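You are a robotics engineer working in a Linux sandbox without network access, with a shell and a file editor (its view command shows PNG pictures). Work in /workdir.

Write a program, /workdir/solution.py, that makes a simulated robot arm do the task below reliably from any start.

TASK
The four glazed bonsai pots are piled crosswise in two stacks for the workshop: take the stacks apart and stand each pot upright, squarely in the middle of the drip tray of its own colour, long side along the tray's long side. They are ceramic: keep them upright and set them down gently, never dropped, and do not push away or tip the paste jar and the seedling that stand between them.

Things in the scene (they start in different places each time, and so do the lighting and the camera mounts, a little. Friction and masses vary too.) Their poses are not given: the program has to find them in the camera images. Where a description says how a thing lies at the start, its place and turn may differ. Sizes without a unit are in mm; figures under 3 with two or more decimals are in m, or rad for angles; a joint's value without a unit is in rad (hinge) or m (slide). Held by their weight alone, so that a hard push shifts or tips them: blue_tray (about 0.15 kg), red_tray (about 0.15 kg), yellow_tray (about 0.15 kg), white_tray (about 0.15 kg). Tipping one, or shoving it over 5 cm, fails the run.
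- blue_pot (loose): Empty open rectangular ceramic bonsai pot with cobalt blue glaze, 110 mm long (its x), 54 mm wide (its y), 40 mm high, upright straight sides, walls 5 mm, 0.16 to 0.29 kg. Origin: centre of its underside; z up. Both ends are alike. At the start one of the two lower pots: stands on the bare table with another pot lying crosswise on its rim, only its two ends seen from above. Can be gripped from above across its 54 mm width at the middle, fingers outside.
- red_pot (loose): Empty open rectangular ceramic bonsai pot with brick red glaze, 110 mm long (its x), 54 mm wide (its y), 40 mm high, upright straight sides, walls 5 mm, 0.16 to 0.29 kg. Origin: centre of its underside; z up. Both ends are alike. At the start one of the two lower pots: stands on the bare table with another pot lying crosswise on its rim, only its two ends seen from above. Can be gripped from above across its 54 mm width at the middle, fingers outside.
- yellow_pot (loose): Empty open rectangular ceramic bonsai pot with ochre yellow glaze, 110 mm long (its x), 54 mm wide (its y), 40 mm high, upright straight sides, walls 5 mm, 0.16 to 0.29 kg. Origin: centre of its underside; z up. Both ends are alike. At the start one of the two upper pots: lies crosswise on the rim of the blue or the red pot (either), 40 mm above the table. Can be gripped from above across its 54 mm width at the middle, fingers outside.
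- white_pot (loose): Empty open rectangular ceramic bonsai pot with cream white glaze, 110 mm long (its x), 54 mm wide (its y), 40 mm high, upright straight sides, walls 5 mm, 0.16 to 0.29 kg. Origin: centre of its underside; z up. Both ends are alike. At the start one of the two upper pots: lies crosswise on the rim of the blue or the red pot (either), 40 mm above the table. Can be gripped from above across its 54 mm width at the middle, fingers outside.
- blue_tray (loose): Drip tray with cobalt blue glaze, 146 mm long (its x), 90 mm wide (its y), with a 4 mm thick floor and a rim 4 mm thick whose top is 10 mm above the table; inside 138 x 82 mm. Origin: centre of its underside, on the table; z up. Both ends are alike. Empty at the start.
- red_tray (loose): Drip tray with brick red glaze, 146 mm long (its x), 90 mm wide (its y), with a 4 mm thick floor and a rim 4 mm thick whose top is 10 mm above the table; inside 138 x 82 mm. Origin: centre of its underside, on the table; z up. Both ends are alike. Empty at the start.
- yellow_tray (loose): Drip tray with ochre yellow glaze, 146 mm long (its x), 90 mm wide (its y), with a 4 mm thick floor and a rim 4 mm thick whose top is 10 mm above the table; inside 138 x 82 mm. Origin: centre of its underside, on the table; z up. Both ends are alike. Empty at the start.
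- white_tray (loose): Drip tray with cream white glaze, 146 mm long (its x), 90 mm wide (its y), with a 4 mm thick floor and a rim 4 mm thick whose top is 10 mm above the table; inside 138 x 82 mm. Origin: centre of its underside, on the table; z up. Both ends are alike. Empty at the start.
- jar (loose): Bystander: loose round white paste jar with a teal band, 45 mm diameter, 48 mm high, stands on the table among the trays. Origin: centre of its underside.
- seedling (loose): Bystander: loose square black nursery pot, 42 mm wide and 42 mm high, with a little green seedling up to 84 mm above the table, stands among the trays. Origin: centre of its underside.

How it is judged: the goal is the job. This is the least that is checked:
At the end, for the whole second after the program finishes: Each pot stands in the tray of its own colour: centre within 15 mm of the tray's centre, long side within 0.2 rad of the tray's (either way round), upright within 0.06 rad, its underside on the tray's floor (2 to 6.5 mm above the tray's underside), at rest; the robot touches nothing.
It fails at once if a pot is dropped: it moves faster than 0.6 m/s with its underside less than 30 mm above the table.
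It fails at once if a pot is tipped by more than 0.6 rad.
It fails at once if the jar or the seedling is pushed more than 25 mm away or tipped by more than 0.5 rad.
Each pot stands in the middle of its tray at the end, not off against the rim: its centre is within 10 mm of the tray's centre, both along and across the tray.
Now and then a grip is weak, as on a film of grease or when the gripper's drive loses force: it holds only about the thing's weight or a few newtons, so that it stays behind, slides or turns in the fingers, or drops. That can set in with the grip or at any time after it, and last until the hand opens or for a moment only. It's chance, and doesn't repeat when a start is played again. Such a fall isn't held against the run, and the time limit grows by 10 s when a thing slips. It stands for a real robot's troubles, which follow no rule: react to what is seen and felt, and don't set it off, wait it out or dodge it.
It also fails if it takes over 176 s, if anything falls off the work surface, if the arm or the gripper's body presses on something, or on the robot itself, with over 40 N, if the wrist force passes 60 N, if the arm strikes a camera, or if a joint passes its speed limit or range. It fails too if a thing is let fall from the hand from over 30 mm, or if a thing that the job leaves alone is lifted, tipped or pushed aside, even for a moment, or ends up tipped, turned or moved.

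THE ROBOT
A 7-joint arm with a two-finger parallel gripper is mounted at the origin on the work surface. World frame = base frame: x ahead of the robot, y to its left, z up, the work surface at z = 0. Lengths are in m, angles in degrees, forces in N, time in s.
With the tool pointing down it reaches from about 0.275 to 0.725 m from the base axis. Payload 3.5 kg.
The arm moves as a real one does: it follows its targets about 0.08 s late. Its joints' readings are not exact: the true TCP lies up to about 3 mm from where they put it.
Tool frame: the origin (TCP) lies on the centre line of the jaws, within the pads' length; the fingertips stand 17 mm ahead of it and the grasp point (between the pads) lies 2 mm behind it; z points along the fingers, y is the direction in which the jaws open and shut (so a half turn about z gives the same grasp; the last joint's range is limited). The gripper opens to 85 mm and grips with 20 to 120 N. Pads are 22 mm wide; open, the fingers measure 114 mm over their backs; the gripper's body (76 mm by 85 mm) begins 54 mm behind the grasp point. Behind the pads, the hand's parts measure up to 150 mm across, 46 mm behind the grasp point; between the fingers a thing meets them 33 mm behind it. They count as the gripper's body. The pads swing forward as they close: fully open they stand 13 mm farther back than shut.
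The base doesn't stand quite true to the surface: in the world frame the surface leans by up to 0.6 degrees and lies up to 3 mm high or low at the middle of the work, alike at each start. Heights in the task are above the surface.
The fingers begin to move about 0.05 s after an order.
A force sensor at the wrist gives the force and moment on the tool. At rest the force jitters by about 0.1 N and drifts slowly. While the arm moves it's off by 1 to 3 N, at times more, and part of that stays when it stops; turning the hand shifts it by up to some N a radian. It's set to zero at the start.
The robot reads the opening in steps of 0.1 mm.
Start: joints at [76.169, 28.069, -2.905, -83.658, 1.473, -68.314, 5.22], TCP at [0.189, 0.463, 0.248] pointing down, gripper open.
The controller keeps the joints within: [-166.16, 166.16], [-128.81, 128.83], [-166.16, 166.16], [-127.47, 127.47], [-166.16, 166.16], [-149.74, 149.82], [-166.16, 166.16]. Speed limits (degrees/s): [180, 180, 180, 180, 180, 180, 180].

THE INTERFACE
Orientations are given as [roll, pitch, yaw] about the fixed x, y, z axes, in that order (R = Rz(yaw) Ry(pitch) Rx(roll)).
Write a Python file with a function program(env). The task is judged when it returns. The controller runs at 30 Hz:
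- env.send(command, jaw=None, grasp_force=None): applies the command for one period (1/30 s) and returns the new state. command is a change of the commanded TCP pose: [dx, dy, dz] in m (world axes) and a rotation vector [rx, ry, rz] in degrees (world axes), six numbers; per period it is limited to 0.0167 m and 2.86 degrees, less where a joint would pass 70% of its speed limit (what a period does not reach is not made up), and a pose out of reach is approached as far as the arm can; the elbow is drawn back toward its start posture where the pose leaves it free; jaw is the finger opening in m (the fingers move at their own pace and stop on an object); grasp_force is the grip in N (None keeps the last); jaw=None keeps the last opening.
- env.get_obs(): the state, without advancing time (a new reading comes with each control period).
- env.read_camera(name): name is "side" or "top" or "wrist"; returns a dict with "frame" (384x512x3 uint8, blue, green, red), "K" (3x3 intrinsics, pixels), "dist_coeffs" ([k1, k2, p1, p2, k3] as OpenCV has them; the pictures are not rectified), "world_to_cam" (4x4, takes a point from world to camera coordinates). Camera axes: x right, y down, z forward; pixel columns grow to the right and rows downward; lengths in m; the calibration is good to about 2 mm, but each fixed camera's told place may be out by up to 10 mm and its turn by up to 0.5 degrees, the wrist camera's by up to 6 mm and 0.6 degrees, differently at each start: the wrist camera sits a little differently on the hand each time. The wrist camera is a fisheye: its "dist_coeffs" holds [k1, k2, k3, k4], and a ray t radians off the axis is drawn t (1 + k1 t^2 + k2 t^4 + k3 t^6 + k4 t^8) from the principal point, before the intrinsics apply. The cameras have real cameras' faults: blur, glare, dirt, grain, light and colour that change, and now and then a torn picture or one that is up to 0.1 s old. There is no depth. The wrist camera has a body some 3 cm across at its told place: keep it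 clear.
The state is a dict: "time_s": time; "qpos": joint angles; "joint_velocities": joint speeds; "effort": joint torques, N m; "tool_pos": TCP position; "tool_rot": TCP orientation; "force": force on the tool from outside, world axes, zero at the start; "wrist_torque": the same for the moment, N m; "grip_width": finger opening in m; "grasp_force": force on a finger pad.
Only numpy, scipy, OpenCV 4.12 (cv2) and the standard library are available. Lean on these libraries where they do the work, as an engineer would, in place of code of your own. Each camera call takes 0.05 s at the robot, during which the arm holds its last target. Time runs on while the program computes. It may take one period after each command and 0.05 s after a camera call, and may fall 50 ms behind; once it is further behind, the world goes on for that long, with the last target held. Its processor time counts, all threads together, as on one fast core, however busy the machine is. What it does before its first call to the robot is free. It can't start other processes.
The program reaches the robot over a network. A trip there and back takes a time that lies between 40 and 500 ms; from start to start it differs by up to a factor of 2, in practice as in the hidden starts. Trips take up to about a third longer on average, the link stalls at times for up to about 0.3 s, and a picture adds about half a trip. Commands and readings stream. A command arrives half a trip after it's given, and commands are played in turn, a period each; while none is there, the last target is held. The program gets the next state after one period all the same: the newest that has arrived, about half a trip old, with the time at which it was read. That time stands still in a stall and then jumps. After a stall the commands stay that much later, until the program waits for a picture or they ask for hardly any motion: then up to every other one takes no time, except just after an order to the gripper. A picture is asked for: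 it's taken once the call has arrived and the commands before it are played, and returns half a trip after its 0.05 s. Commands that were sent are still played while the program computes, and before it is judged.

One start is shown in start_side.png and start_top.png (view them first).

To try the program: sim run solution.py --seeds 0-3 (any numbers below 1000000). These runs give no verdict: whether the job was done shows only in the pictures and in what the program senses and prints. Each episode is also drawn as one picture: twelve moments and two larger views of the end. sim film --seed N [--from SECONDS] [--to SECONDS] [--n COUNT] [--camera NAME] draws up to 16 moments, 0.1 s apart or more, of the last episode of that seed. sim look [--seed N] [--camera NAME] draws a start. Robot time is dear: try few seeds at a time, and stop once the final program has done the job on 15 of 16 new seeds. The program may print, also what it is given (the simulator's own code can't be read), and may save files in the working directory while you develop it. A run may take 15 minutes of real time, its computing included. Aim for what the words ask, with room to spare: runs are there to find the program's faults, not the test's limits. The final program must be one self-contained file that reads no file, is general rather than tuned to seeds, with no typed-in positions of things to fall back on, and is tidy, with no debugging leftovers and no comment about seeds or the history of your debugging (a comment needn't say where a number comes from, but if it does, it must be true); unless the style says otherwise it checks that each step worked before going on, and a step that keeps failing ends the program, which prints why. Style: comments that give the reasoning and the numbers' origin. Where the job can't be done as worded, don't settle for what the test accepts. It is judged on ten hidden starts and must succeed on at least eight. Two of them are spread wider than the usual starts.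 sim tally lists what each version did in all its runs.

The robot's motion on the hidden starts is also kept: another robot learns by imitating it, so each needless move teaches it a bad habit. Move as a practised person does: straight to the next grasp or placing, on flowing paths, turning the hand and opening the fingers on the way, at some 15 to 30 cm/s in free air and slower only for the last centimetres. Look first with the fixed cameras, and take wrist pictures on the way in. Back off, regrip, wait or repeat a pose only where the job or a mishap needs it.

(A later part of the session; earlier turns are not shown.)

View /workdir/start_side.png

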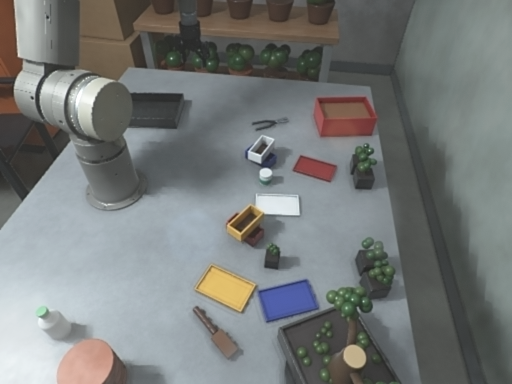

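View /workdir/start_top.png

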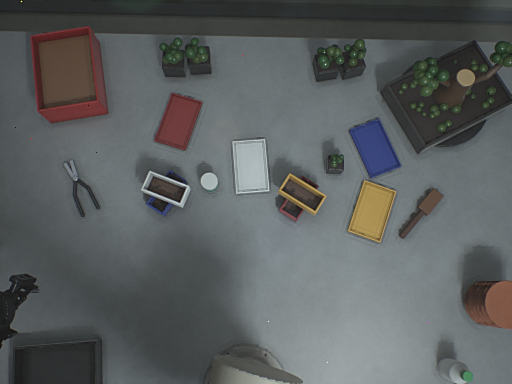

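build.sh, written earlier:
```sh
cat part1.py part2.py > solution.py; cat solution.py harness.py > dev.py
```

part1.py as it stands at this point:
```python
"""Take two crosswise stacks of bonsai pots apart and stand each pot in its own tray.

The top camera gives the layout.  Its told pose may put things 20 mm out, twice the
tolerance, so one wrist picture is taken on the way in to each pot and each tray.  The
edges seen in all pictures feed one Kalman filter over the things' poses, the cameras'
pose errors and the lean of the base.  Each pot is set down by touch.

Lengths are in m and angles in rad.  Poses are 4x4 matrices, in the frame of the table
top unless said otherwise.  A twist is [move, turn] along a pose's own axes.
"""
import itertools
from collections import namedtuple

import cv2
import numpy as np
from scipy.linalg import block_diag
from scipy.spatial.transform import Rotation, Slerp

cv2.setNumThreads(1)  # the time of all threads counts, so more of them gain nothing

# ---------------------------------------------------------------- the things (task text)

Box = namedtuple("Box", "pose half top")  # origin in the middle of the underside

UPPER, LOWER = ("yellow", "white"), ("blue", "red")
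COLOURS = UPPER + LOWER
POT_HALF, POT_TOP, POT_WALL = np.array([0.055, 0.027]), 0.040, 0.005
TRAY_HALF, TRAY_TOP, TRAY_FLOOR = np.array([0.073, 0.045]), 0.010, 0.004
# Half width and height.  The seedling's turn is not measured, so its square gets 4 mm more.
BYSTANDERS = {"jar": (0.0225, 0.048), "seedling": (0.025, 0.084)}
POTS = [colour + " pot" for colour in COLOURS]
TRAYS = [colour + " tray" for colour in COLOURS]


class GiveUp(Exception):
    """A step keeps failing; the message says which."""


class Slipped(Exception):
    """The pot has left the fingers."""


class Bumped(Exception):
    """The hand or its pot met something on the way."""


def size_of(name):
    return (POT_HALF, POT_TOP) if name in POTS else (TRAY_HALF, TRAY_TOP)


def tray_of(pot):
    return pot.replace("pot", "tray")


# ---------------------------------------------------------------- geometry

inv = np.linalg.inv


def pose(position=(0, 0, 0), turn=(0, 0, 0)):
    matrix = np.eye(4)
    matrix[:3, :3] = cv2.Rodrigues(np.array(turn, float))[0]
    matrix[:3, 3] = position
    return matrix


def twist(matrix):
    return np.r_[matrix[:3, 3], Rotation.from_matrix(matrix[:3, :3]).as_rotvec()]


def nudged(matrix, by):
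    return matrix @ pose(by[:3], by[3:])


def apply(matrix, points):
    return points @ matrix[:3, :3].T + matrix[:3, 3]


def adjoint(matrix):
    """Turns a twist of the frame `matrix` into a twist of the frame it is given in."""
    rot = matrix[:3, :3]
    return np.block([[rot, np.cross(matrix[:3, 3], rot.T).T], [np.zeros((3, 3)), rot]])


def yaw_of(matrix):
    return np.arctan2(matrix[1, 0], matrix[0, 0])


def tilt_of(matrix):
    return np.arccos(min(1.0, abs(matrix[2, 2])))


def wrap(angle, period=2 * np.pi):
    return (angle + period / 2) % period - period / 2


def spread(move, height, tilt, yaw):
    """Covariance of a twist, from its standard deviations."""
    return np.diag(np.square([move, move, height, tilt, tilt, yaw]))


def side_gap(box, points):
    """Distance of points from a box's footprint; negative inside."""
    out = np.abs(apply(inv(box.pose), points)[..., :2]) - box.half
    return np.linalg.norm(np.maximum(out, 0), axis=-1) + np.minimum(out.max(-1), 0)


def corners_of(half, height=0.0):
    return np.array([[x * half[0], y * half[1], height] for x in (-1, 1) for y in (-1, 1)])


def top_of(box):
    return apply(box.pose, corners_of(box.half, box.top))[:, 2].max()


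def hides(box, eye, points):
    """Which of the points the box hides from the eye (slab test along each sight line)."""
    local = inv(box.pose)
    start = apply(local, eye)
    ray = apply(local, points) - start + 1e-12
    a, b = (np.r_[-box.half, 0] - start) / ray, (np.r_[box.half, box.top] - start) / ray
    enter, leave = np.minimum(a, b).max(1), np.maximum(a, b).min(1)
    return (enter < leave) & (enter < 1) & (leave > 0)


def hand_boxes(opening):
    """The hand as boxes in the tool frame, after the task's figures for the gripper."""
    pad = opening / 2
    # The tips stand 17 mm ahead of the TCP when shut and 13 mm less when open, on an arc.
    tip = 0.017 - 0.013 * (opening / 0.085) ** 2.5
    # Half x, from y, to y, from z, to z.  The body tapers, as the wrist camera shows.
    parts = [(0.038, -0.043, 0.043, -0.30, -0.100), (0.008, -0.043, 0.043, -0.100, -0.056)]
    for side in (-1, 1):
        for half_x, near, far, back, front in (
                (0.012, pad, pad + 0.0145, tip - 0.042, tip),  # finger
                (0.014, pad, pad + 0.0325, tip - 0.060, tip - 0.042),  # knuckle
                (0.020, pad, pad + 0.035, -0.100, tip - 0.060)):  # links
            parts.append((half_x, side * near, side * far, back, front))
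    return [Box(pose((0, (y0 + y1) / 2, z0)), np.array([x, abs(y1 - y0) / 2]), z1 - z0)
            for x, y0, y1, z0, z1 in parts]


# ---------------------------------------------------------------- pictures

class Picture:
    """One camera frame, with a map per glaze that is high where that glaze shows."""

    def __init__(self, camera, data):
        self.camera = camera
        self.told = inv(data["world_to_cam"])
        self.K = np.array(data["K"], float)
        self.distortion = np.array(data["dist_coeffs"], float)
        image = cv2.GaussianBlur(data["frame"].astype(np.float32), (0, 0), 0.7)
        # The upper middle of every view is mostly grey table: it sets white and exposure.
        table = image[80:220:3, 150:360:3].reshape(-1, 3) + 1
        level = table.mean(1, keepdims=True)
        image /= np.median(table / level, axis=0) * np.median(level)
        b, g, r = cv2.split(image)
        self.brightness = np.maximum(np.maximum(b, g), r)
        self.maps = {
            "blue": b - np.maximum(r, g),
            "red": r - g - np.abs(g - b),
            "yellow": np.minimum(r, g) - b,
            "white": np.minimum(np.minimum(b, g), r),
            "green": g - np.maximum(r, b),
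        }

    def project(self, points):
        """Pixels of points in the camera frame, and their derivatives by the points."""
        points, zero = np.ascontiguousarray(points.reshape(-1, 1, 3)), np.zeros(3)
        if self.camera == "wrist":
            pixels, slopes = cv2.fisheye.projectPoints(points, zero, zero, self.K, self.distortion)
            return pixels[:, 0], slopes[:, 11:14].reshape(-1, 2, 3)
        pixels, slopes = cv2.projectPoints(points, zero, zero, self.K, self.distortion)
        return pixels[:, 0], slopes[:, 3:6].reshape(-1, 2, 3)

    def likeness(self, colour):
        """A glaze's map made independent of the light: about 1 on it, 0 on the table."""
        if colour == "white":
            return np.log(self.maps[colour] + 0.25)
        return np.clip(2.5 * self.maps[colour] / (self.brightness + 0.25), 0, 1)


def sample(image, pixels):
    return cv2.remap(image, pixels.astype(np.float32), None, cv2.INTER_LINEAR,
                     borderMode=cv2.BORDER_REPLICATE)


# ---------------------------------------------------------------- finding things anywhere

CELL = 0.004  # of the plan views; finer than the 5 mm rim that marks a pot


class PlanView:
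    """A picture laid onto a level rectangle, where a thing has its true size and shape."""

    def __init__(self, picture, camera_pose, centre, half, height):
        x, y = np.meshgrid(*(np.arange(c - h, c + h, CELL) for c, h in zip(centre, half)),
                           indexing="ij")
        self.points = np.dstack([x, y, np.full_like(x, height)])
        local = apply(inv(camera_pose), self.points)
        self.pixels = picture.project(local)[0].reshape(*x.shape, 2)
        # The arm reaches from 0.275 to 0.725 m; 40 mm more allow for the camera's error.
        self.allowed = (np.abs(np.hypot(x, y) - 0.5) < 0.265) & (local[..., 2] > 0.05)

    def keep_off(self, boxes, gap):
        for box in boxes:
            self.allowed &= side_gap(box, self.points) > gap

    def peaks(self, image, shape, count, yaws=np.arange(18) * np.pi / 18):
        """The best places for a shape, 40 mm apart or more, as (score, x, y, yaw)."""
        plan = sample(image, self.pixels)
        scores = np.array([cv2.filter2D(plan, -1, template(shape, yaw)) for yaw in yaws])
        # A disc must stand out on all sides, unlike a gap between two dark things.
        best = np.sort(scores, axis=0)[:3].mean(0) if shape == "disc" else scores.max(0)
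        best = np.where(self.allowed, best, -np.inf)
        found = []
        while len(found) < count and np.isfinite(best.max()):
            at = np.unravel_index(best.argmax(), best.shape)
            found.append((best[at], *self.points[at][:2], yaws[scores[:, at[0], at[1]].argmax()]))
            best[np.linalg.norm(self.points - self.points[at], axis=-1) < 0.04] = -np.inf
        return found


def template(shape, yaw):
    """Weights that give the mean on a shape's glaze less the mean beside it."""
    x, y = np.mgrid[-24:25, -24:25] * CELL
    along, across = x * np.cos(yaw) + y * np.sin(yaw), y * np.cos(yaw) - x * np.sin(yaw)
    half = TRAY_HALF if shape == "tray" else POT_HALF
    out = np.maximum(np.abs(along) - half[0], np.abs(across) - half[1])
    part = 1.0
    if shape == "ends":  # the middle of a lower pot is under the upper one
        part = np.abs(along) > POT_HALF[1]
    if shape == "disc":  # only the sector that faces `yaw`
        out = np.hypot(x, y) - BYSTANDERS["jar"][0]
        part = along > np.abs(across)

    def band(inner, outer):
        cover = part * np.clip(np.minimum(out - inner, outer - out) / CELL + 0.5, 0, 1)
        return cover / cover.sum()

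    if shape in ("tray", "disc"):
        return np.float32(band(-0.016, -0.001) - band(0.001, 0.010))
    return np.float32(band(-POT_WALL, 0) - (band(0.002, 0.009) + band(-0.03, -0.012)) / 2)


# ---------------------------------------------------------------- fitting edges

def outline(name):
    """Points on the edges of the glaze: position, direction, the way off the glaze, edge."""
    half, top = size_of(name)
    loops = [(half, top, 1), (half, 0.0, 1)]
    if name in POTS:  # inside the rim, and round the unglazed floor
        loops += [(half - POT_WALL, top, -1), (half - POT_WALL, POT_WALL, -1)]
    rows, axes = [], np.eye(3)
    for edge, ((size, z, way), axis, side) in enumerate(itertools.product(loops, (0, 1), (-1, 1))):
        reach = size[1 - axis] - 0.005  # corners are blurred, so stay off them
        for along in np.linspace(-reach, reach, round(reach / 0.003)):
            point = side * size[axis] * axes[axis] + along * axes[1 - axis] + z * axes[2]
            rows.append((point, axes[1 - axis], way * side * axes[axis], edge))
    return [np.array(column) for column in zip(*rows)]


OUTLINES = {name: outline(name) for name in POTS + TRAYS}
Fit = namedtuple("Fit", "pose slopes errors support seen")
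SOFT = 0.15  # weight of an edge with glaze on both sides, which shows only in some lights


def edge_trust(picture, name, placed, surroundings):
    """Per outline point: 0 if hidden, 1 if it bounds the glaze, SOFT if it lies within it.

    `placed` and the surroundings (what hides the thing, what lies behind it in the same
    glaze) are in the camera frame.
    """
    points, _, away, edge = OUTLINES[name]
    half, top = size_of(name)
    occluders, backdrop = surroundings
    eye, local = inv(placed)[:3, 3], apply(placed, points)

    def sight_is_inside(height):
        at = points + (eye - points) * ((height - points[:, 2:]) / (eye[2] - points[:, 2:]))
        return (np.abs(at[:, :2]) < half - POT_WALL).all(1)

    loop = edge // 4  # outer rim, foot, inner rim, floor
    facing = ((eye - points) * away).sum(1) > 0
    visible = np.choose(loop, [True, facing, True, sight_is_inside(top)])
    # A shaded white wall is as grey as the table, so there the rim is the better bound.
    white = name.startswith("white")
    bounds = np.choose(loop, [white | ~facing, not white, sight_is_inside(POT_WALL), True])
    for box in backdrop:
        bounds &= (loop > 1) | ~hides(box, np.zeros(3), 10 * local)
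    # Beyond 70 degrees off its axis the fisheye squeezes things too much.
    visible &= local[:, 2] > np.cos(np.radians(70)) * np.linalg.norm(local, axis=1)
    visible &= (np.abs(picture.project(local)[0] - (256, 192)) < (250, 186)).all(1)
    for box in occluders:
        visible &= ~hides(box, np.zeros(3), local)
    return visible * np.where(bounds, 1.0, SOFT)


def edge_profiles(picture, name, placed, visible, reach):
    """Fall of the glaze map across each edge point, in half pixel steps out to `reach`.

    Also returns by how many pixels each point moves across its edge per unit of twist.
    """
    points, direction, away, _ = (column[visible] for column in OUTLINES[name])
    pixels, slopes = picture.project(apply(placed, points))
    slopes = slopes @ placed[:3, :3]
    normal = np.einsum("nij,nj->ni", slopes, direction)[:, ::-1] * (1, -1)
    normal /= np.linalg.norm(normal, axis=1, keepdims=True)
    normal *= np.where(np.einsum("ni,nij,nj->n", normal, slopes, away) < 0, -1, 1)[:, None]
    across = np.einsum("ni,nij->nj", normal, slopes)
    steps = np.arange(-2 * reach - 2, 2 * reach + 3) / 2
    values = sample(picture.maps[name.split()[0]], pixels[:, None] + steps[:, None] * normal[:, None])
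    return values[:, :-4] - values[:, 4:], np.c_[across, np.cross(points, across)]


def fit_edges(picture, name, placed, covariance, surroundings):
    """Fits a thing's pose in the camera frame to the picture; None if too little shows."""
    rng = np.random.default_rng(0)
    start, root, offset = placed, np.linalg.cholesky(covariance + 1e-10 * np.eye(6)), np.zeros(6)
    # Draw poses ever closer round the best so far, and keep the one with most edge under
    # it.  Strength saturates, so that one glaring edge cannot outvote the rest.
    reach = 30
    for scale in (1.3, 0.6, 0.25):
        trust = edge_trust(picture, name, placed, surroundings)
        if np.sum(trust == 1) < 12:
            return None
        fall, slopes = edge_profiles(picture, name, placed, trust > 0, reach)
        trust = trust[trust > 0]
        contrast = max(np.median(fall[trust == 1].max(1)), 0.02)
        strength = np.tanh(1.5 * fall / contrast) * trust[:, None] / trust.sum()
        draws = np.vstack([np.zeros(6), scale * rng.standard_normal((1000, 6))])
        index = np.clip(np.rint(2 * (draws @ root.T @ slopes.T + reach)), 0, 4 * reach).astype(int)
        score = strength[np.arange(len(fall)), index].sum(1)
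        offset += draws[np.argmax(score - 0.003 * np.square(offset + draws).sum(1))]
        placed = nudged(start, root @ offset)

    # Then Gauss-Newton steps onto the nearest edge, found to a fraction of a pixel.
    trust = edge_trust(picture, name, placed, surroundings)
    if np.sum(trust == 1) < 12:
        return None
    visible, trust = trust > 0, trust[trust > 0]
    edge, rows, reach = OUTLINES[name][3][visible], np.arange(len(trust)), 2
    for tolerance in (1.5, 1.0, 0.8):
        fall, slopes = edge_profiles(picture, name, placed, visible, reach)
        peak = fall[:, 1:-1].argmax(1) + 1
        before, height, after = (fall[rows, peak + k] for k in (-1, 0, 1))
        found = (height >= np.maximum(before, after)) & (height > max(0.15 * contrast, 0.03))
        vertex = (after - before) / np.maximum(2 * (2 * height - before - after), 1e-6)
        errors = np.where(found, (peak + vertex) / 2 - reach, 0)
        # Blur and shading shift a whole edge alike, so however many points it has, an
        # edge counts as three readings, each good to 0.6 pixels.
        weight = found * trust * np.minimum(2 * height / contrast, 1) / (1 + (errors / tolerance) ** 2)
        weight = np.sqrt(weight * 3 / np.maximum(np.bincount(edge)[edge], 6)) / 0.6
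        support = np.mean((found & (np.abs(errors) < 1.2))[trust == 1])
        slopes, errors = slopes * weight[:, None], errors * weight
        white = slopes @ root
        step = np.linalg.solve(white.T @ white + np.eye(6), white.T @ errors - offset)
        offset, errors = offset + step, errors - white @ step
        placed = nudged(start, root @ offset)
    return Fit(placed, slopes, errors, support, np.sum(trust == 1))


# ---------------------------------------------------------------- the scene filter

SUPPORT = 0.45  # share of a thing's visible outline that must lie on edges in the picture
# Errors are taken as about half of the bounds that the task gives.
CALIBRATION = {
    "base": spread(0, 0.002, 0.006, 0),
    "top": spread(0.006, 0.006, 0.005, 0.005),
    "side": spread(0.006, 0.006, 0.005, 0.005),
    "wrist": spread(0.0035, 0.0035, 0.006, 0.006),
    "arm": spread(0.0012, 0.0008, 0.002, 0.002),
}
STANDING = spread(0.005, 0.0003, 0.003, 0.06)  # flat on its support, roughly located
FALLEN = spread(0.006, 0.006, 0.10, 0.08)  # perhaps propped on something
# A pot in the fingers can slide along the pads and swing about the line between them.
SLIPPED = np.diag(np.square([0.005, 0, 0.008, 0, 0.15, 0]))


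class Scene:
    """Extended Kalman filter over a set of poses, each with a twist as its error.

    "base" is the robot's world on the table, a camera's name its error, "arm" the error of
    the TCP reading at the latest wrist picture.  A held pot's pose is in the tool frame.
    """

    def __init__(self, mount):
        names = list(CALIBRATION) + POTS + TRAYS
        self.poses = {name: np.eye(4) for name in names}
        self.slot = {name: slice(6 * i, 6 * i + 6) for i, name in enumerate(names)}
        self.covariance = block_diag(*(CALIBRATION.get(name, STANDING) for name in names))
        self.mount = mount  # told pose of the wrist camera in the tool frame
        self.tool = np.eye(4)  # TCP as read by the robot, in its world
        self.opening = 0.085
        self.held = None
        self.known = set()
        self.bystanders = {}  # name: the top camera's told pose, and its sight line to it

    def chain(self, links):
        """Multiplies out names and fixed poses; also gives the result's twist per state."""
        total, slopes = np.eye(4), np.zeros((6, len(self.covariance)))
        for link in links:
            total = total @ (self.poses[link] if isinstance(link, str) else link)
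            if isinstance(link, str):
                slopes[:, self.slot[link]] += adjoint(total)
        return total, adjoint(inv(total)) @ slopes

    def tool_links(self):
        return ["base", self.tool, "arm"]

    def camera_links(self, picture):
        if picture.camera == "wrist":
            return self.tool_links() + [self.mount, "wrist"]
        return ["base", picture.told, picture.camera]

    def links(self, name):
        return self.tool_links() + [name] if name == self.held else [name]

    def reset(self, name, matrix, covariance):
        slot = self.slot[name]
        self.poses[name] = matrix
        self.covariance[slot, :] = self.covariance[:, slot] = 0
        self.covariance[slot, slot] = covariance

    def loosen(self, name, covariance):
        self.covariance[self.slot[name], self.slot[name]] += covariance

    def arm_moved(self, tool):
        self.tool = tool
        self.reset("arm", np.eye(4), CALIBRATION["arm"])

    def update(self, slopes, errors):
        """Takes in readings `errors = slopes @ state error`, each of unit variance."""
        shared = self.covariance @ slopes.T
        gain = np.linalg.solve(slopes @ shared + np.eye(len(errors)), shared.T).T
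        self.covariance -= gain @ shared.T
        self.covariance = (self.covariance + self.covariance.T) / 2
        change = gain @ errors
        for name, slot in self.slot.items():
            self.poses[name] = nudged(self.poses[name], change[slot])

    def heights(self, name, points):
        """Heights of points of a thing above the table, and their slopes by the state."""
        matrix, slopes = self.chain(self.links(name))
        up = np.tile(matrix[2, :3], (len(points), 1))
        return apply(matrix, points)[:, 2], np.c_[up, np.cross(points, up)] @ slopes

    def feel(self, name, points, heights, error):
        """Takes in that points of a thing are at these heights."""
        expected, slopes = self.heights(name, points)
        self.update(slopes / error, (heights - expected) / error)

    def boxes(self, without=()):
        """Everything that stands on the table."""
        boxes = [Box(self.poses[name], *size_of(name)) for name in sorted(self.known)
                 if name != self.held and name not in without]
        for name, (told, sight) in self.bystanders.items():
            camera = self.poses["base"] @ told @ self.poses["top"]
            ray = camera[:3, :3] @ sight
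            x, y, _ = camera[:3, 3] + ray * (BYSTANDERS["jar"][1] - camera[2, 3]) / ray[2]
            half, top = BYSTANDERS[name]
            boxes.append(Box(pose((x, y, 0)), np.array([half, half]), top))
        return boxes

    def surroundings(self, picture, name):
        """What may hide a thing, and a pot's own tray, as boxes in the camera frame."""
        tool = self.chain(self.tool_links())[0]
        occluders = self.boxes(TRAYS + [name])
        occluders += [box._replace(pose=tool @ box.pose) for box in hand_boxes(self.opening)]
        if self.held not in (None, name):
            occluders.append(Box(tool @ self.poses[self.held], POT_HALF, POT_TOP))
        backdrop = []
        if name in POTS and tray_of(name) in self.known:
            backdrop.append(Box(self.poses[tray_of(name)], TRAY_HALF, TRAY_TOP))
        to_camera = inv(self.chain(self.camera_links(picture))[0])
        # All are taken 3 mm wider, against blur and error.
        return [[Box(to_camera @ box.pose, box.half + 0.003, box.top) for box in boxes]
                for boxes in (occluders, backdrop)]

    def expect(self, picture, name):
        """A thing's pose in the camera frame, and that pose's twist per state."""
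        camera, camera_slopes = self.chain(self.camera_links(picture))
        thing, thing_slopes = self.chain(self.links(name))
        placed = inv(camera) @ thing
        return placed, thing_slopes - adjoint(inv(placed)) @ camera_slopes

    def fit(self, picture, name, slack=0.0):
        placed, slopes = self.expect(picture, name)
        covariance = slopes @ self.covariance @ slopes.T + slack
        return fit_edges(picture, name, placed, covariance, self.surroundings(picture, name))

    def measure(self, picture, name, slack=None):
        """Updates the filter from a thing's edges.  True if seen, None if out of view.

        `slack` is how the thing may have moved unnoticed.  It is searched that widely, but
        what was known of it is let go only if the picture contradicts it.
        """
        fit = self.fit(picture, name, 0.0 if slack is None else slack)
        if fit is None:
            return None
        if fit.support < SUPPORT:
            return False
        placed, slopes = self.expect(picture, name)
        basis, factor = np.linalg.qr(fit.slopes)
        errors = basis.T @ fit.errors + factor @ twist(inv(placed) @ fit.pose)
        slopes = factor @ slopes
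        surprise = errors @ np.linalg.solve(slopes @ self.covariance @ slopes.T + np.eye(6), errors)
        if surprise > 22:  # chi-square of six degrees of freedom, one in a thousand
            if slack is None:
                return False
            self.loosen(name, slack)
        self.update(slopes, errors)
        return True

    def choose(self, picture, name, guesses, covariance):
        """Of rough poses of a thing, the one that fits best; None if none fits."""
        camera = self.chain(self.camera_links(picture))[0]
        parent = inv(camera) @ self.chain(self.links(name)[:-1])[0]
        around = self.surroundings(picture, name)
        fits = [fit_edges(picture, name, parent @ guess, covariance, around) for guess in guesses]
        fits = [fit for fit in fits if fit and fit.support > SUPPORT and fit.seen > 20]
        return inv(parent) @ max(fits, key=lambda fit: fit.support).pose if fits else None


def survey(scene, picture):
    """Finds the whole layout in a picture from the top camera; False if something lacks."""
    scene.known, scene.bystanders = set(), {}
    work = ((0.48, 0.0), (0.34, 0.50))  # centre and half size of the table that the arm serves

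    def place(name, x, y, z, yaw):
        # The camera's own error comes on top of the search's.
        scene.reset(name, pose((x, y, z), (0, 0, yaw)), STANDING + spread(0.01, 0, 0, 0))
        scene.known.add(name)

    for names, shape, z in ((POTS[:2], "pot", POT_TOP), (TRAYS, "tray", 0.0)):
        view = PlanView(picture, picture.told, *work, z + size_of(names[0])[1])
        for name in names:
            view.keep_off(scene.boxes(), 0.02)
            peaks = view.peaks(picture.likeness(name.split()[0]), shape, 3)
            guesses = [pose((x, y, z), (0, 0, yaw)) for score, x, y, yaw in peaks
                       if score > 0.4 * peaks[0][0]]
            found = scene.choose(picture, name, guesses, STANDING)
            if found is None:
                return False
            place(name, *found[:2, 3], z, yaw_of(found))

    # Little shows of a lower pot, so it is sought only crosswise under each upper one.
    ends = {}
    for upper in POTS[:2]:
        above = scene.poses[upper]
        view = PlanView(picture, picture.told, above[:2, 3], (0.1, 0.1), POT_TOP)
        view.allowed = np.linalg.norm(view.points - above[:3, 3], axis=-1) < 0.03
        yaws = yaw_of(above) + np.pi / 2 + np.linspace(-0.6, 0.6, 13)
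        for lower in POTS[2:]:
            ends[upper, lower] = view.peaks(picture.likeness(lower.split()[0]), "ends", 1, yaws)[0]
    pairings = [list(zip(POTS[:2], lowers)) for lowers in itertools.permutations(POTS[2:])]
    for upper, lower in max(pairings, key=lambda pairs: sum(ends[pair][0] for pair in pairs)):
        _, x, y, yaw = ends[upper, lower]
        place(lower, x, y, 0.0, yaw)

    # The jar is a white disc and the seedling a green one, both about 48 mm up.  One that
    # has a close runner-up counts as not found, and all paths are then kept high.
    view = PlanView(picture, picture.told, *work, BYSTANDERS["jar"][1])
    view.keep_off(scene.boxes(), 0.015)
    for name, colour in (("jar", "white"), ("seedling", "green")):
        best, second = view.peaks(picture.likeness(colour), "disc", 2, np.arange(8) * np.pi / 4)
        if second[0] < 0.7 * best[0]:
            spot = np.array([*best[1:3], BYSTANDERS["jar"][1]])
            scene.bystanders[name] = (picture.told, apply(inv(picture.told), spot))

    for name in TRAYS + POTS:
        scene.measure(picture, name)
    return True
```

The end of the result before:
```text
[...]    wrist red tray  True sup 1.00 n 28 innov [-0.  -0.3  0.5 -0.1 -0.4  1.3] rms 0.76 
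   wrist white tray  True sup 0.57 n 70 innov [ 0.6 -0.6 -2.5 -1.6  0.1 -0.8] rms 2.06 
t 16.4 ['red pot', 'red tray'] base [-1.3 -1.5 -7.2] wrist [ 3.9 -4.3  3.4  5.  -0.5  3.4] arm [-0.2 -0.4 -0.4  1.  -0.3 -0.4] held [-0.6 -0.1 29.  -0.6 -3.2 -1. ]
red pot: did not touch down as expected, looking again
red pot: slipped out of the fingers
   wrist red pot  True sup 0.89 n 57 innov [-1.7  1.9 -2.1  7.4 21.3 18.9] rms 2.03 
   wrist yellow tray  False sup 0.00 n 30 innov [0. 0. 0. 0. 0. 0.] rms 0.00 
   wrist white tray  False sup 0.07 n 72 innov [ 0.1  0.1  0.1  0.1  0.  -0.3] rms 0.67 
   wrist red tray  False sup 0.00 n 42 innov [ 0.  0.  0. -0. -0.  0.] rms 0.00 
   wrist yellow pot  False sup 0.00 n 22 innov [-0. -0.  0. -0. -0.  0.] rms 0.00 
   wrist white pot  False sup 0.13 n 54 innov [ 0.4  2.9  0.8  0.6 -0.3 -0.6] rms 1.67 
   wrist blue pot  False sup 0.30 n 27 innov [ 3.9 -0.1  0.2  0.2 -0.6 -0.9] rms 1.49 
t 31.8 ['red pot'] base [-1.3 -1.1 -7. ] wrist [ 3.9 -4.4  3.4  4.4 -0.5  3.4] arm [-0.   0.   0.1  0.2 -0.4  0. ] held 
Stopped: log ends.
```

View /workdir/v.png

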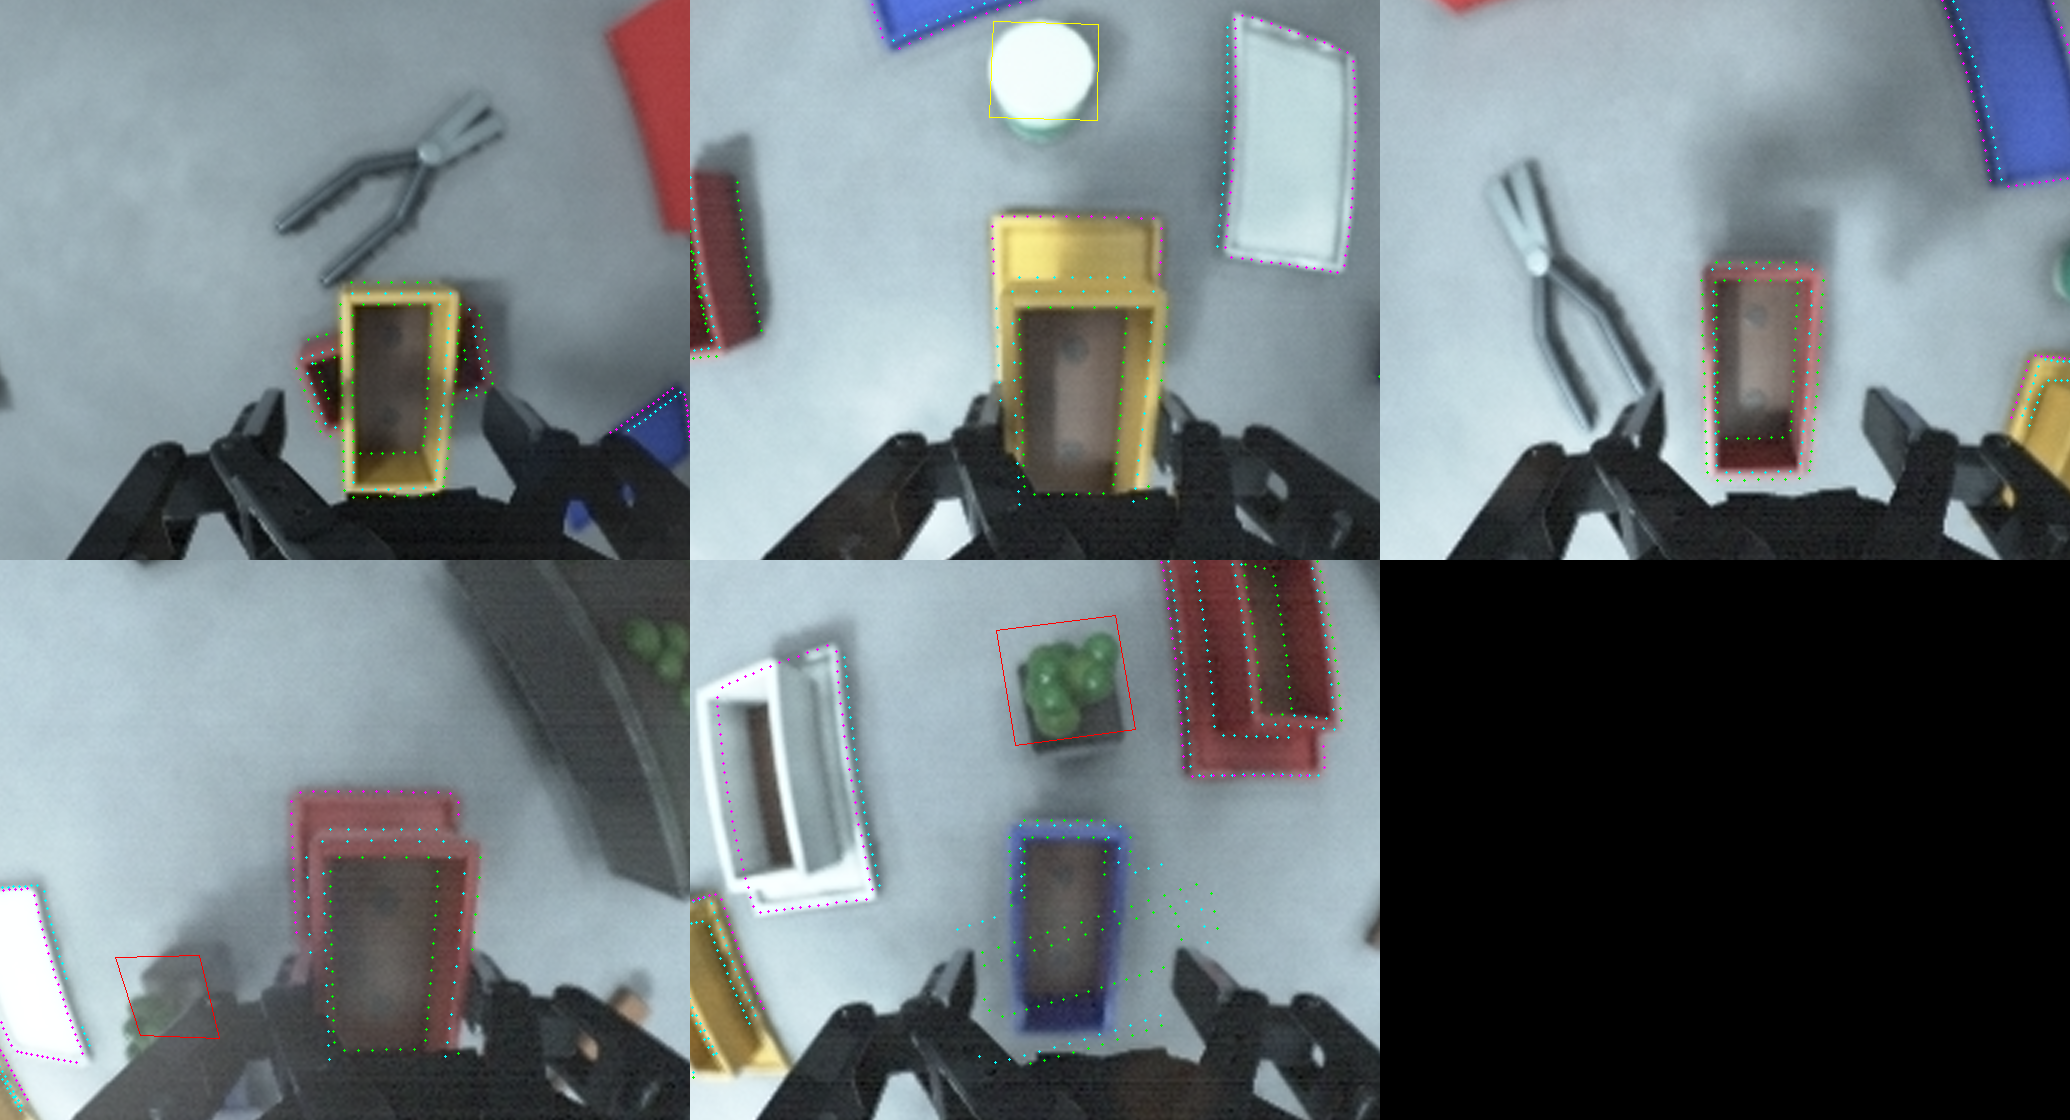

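```bash
cd /workdir; sed -i 's/(0.008, -0.043, 0.043, -0.100/(0.011, -0.043, 0.043, -0.100/; s/(0.020, pad, pad + 0.035/(0.020, pad - 0.004, pad + 0.035/; s/"top": spread(0.006, 0.006, 0.005, 0.005)/"top": spread(0.010, 0.010, 0.009, 0.009)/; s/"side": spread(0.006, 0.006, 0.005, 0.005)/"side": spread(0.010, 0.010, 0.009, 0.009)/; s/^# Errors are taken as about half of the bounds that the task gives./# Errors are taken as about half of the bounds that the task gives; those of the fixed\n# cameras in full, since they must also soak up the faults of the lens models./' part1.py; sh build.sh; sim run dev.py --seeds 0-3
```

```text
seed 0: ran (45.86 s, 1.12 s of it while the program computed)
  peaks (forces smoothed over 0.04 s; joint_speed as a share of its limit): {'wrist_N': 13.53, 'joint_speed': 0.47}
  printed:
     yellow pot t=12.2 touch z=[4.7] sd=[1.8] off=[-1.5, 0.1]
     white pot t=21.5 touch z=[4.5] sd=[0.9] off=[-1.4, 0.3]
     blue pot t=32.5 touch z=[3.3] sd=[1.1] off=[-1.4, 0.1]
     red pot t=42.9 touch z=[3.5] sd=[1.1] off=[1.2, -0.9]
    All four pots stand in their trays.
     T=43.9 pics=12 byst 2 base [-0.1, -2.5, -4.5] wrist [-3.2, -4.9, 0.9, 3.0, 4.1, 5.6]
     final [[-5.1, -0.4], [-5.4, 3.1], [-3.4, 0.1], [1.0, -1.8]]
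seed 1: ran (39.73 s, 1.12 s of it while the program computed)
  peaks (forces smoothed over 0.04 s; joint_speed as a share of its limit): {'wrist_N': 12.66, 'joint_speed': 0.36}
  printed:
     yellow pot t=9.4 touch z=[4.0] sd=[0.8] off=[1.1, -0.6]
     red pot t=20.0 touch z=[3.9] sd=[1.4] off=[1.3, -0.6]
     white pot t=28.2 touch z=[4.5] sd=[0.8] off=[1.3, -0.6]
     blue pot t=37.0 touch z=[4.8] sd=[1.1] off=[0.9, -1.1]
    All four pots stand in their trays.
     T=38.0 pics=12 byst 2 base [-1.2, -2.5, -6.2] wrist [4.2, -3.6, 3.1, 4.2, -2.2, 4.0]
     final [[2.6, -1.0], [3.4, -0.0], [2.7, -1.9], [2.8, -0.7]]
seed 2: ran (41.79 s, 1.18 s of it while the program computed)
  peaks (forces smoothed over 0.04 s; joint_speed as a share of its limit): {'wrist_N': 7.39, 'joint_speed': 0.51}
  printed:
     white pot t=10.4 touch z=[7.3] sd=[2.3] off=[1.1, -0.8]
     yellow pot t=19.6 touch z=[4.7] sd=[1.0] off=[-1.4, 0.3]
     blue pot t=28.9 touch z=[3.8] sd=[1.8] off=[-1.5, 0.2]
     red pot t=38.5 touch z=[3.9] sd=[1.1] off=[-1.4, 0.1]
    All four pots stand in their trays.
     T=39.5 pics=13 byst 2 base [-1.1, -2.0, -5.4] wrist [-1.2, -5.4, 0.7, 4.3, -1.1, 1.8]
     final [[-3.5, 0.4], [4.1, -2.3], [-2.4, -0.3], [-1.6, -0.0]]
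seed 3: ran (45.38 s, 1.22 s of it while the program computed)
  peaks (forces smoothed over 0.04 s; joint_speed as a share of its limit): {'wrist_N': 10.67, 'joint_speed': 0.4}
  printed:
     yellow pot t=10.7 touch z=[4.1] sd=[1.1] off=[1.2, -0.6]
     white pot t=19.5 touch z=[3.6] sd=[1.0] off=[0.9, -0.9]
     red pot t=28.1 touch z=[3.9] sd=[0.9] off=[-1.3, 0.2]
    blue pot: slipped out of the fingers
     blue pot t=42.6 touch z=[3.0] sd=[1.2] off=[1.1, -0.7]
    All four pots stand in their trays.
     T=43.6 pics=13 byst 2 base [-0.7, -2.8, -2.1] wrist [-0.5, -1.2, 3.3, -0.0, 0.5, 6.0]
     final [[3.0, 0.2], [4.2, -1.2], [1.1, -2.8], [-4.5, 0.8]]
seed 0 drawn, picture: /workdir/pics/film_14_0.png
seed 1 drawn, picture: /workdir/pics/film_14_1.png
seed 2 drawn, picture: /workdir/pics/film_14_2.png
seed 3 drawn, picture: /workdir/pics/film_14_3.png
4 run
```

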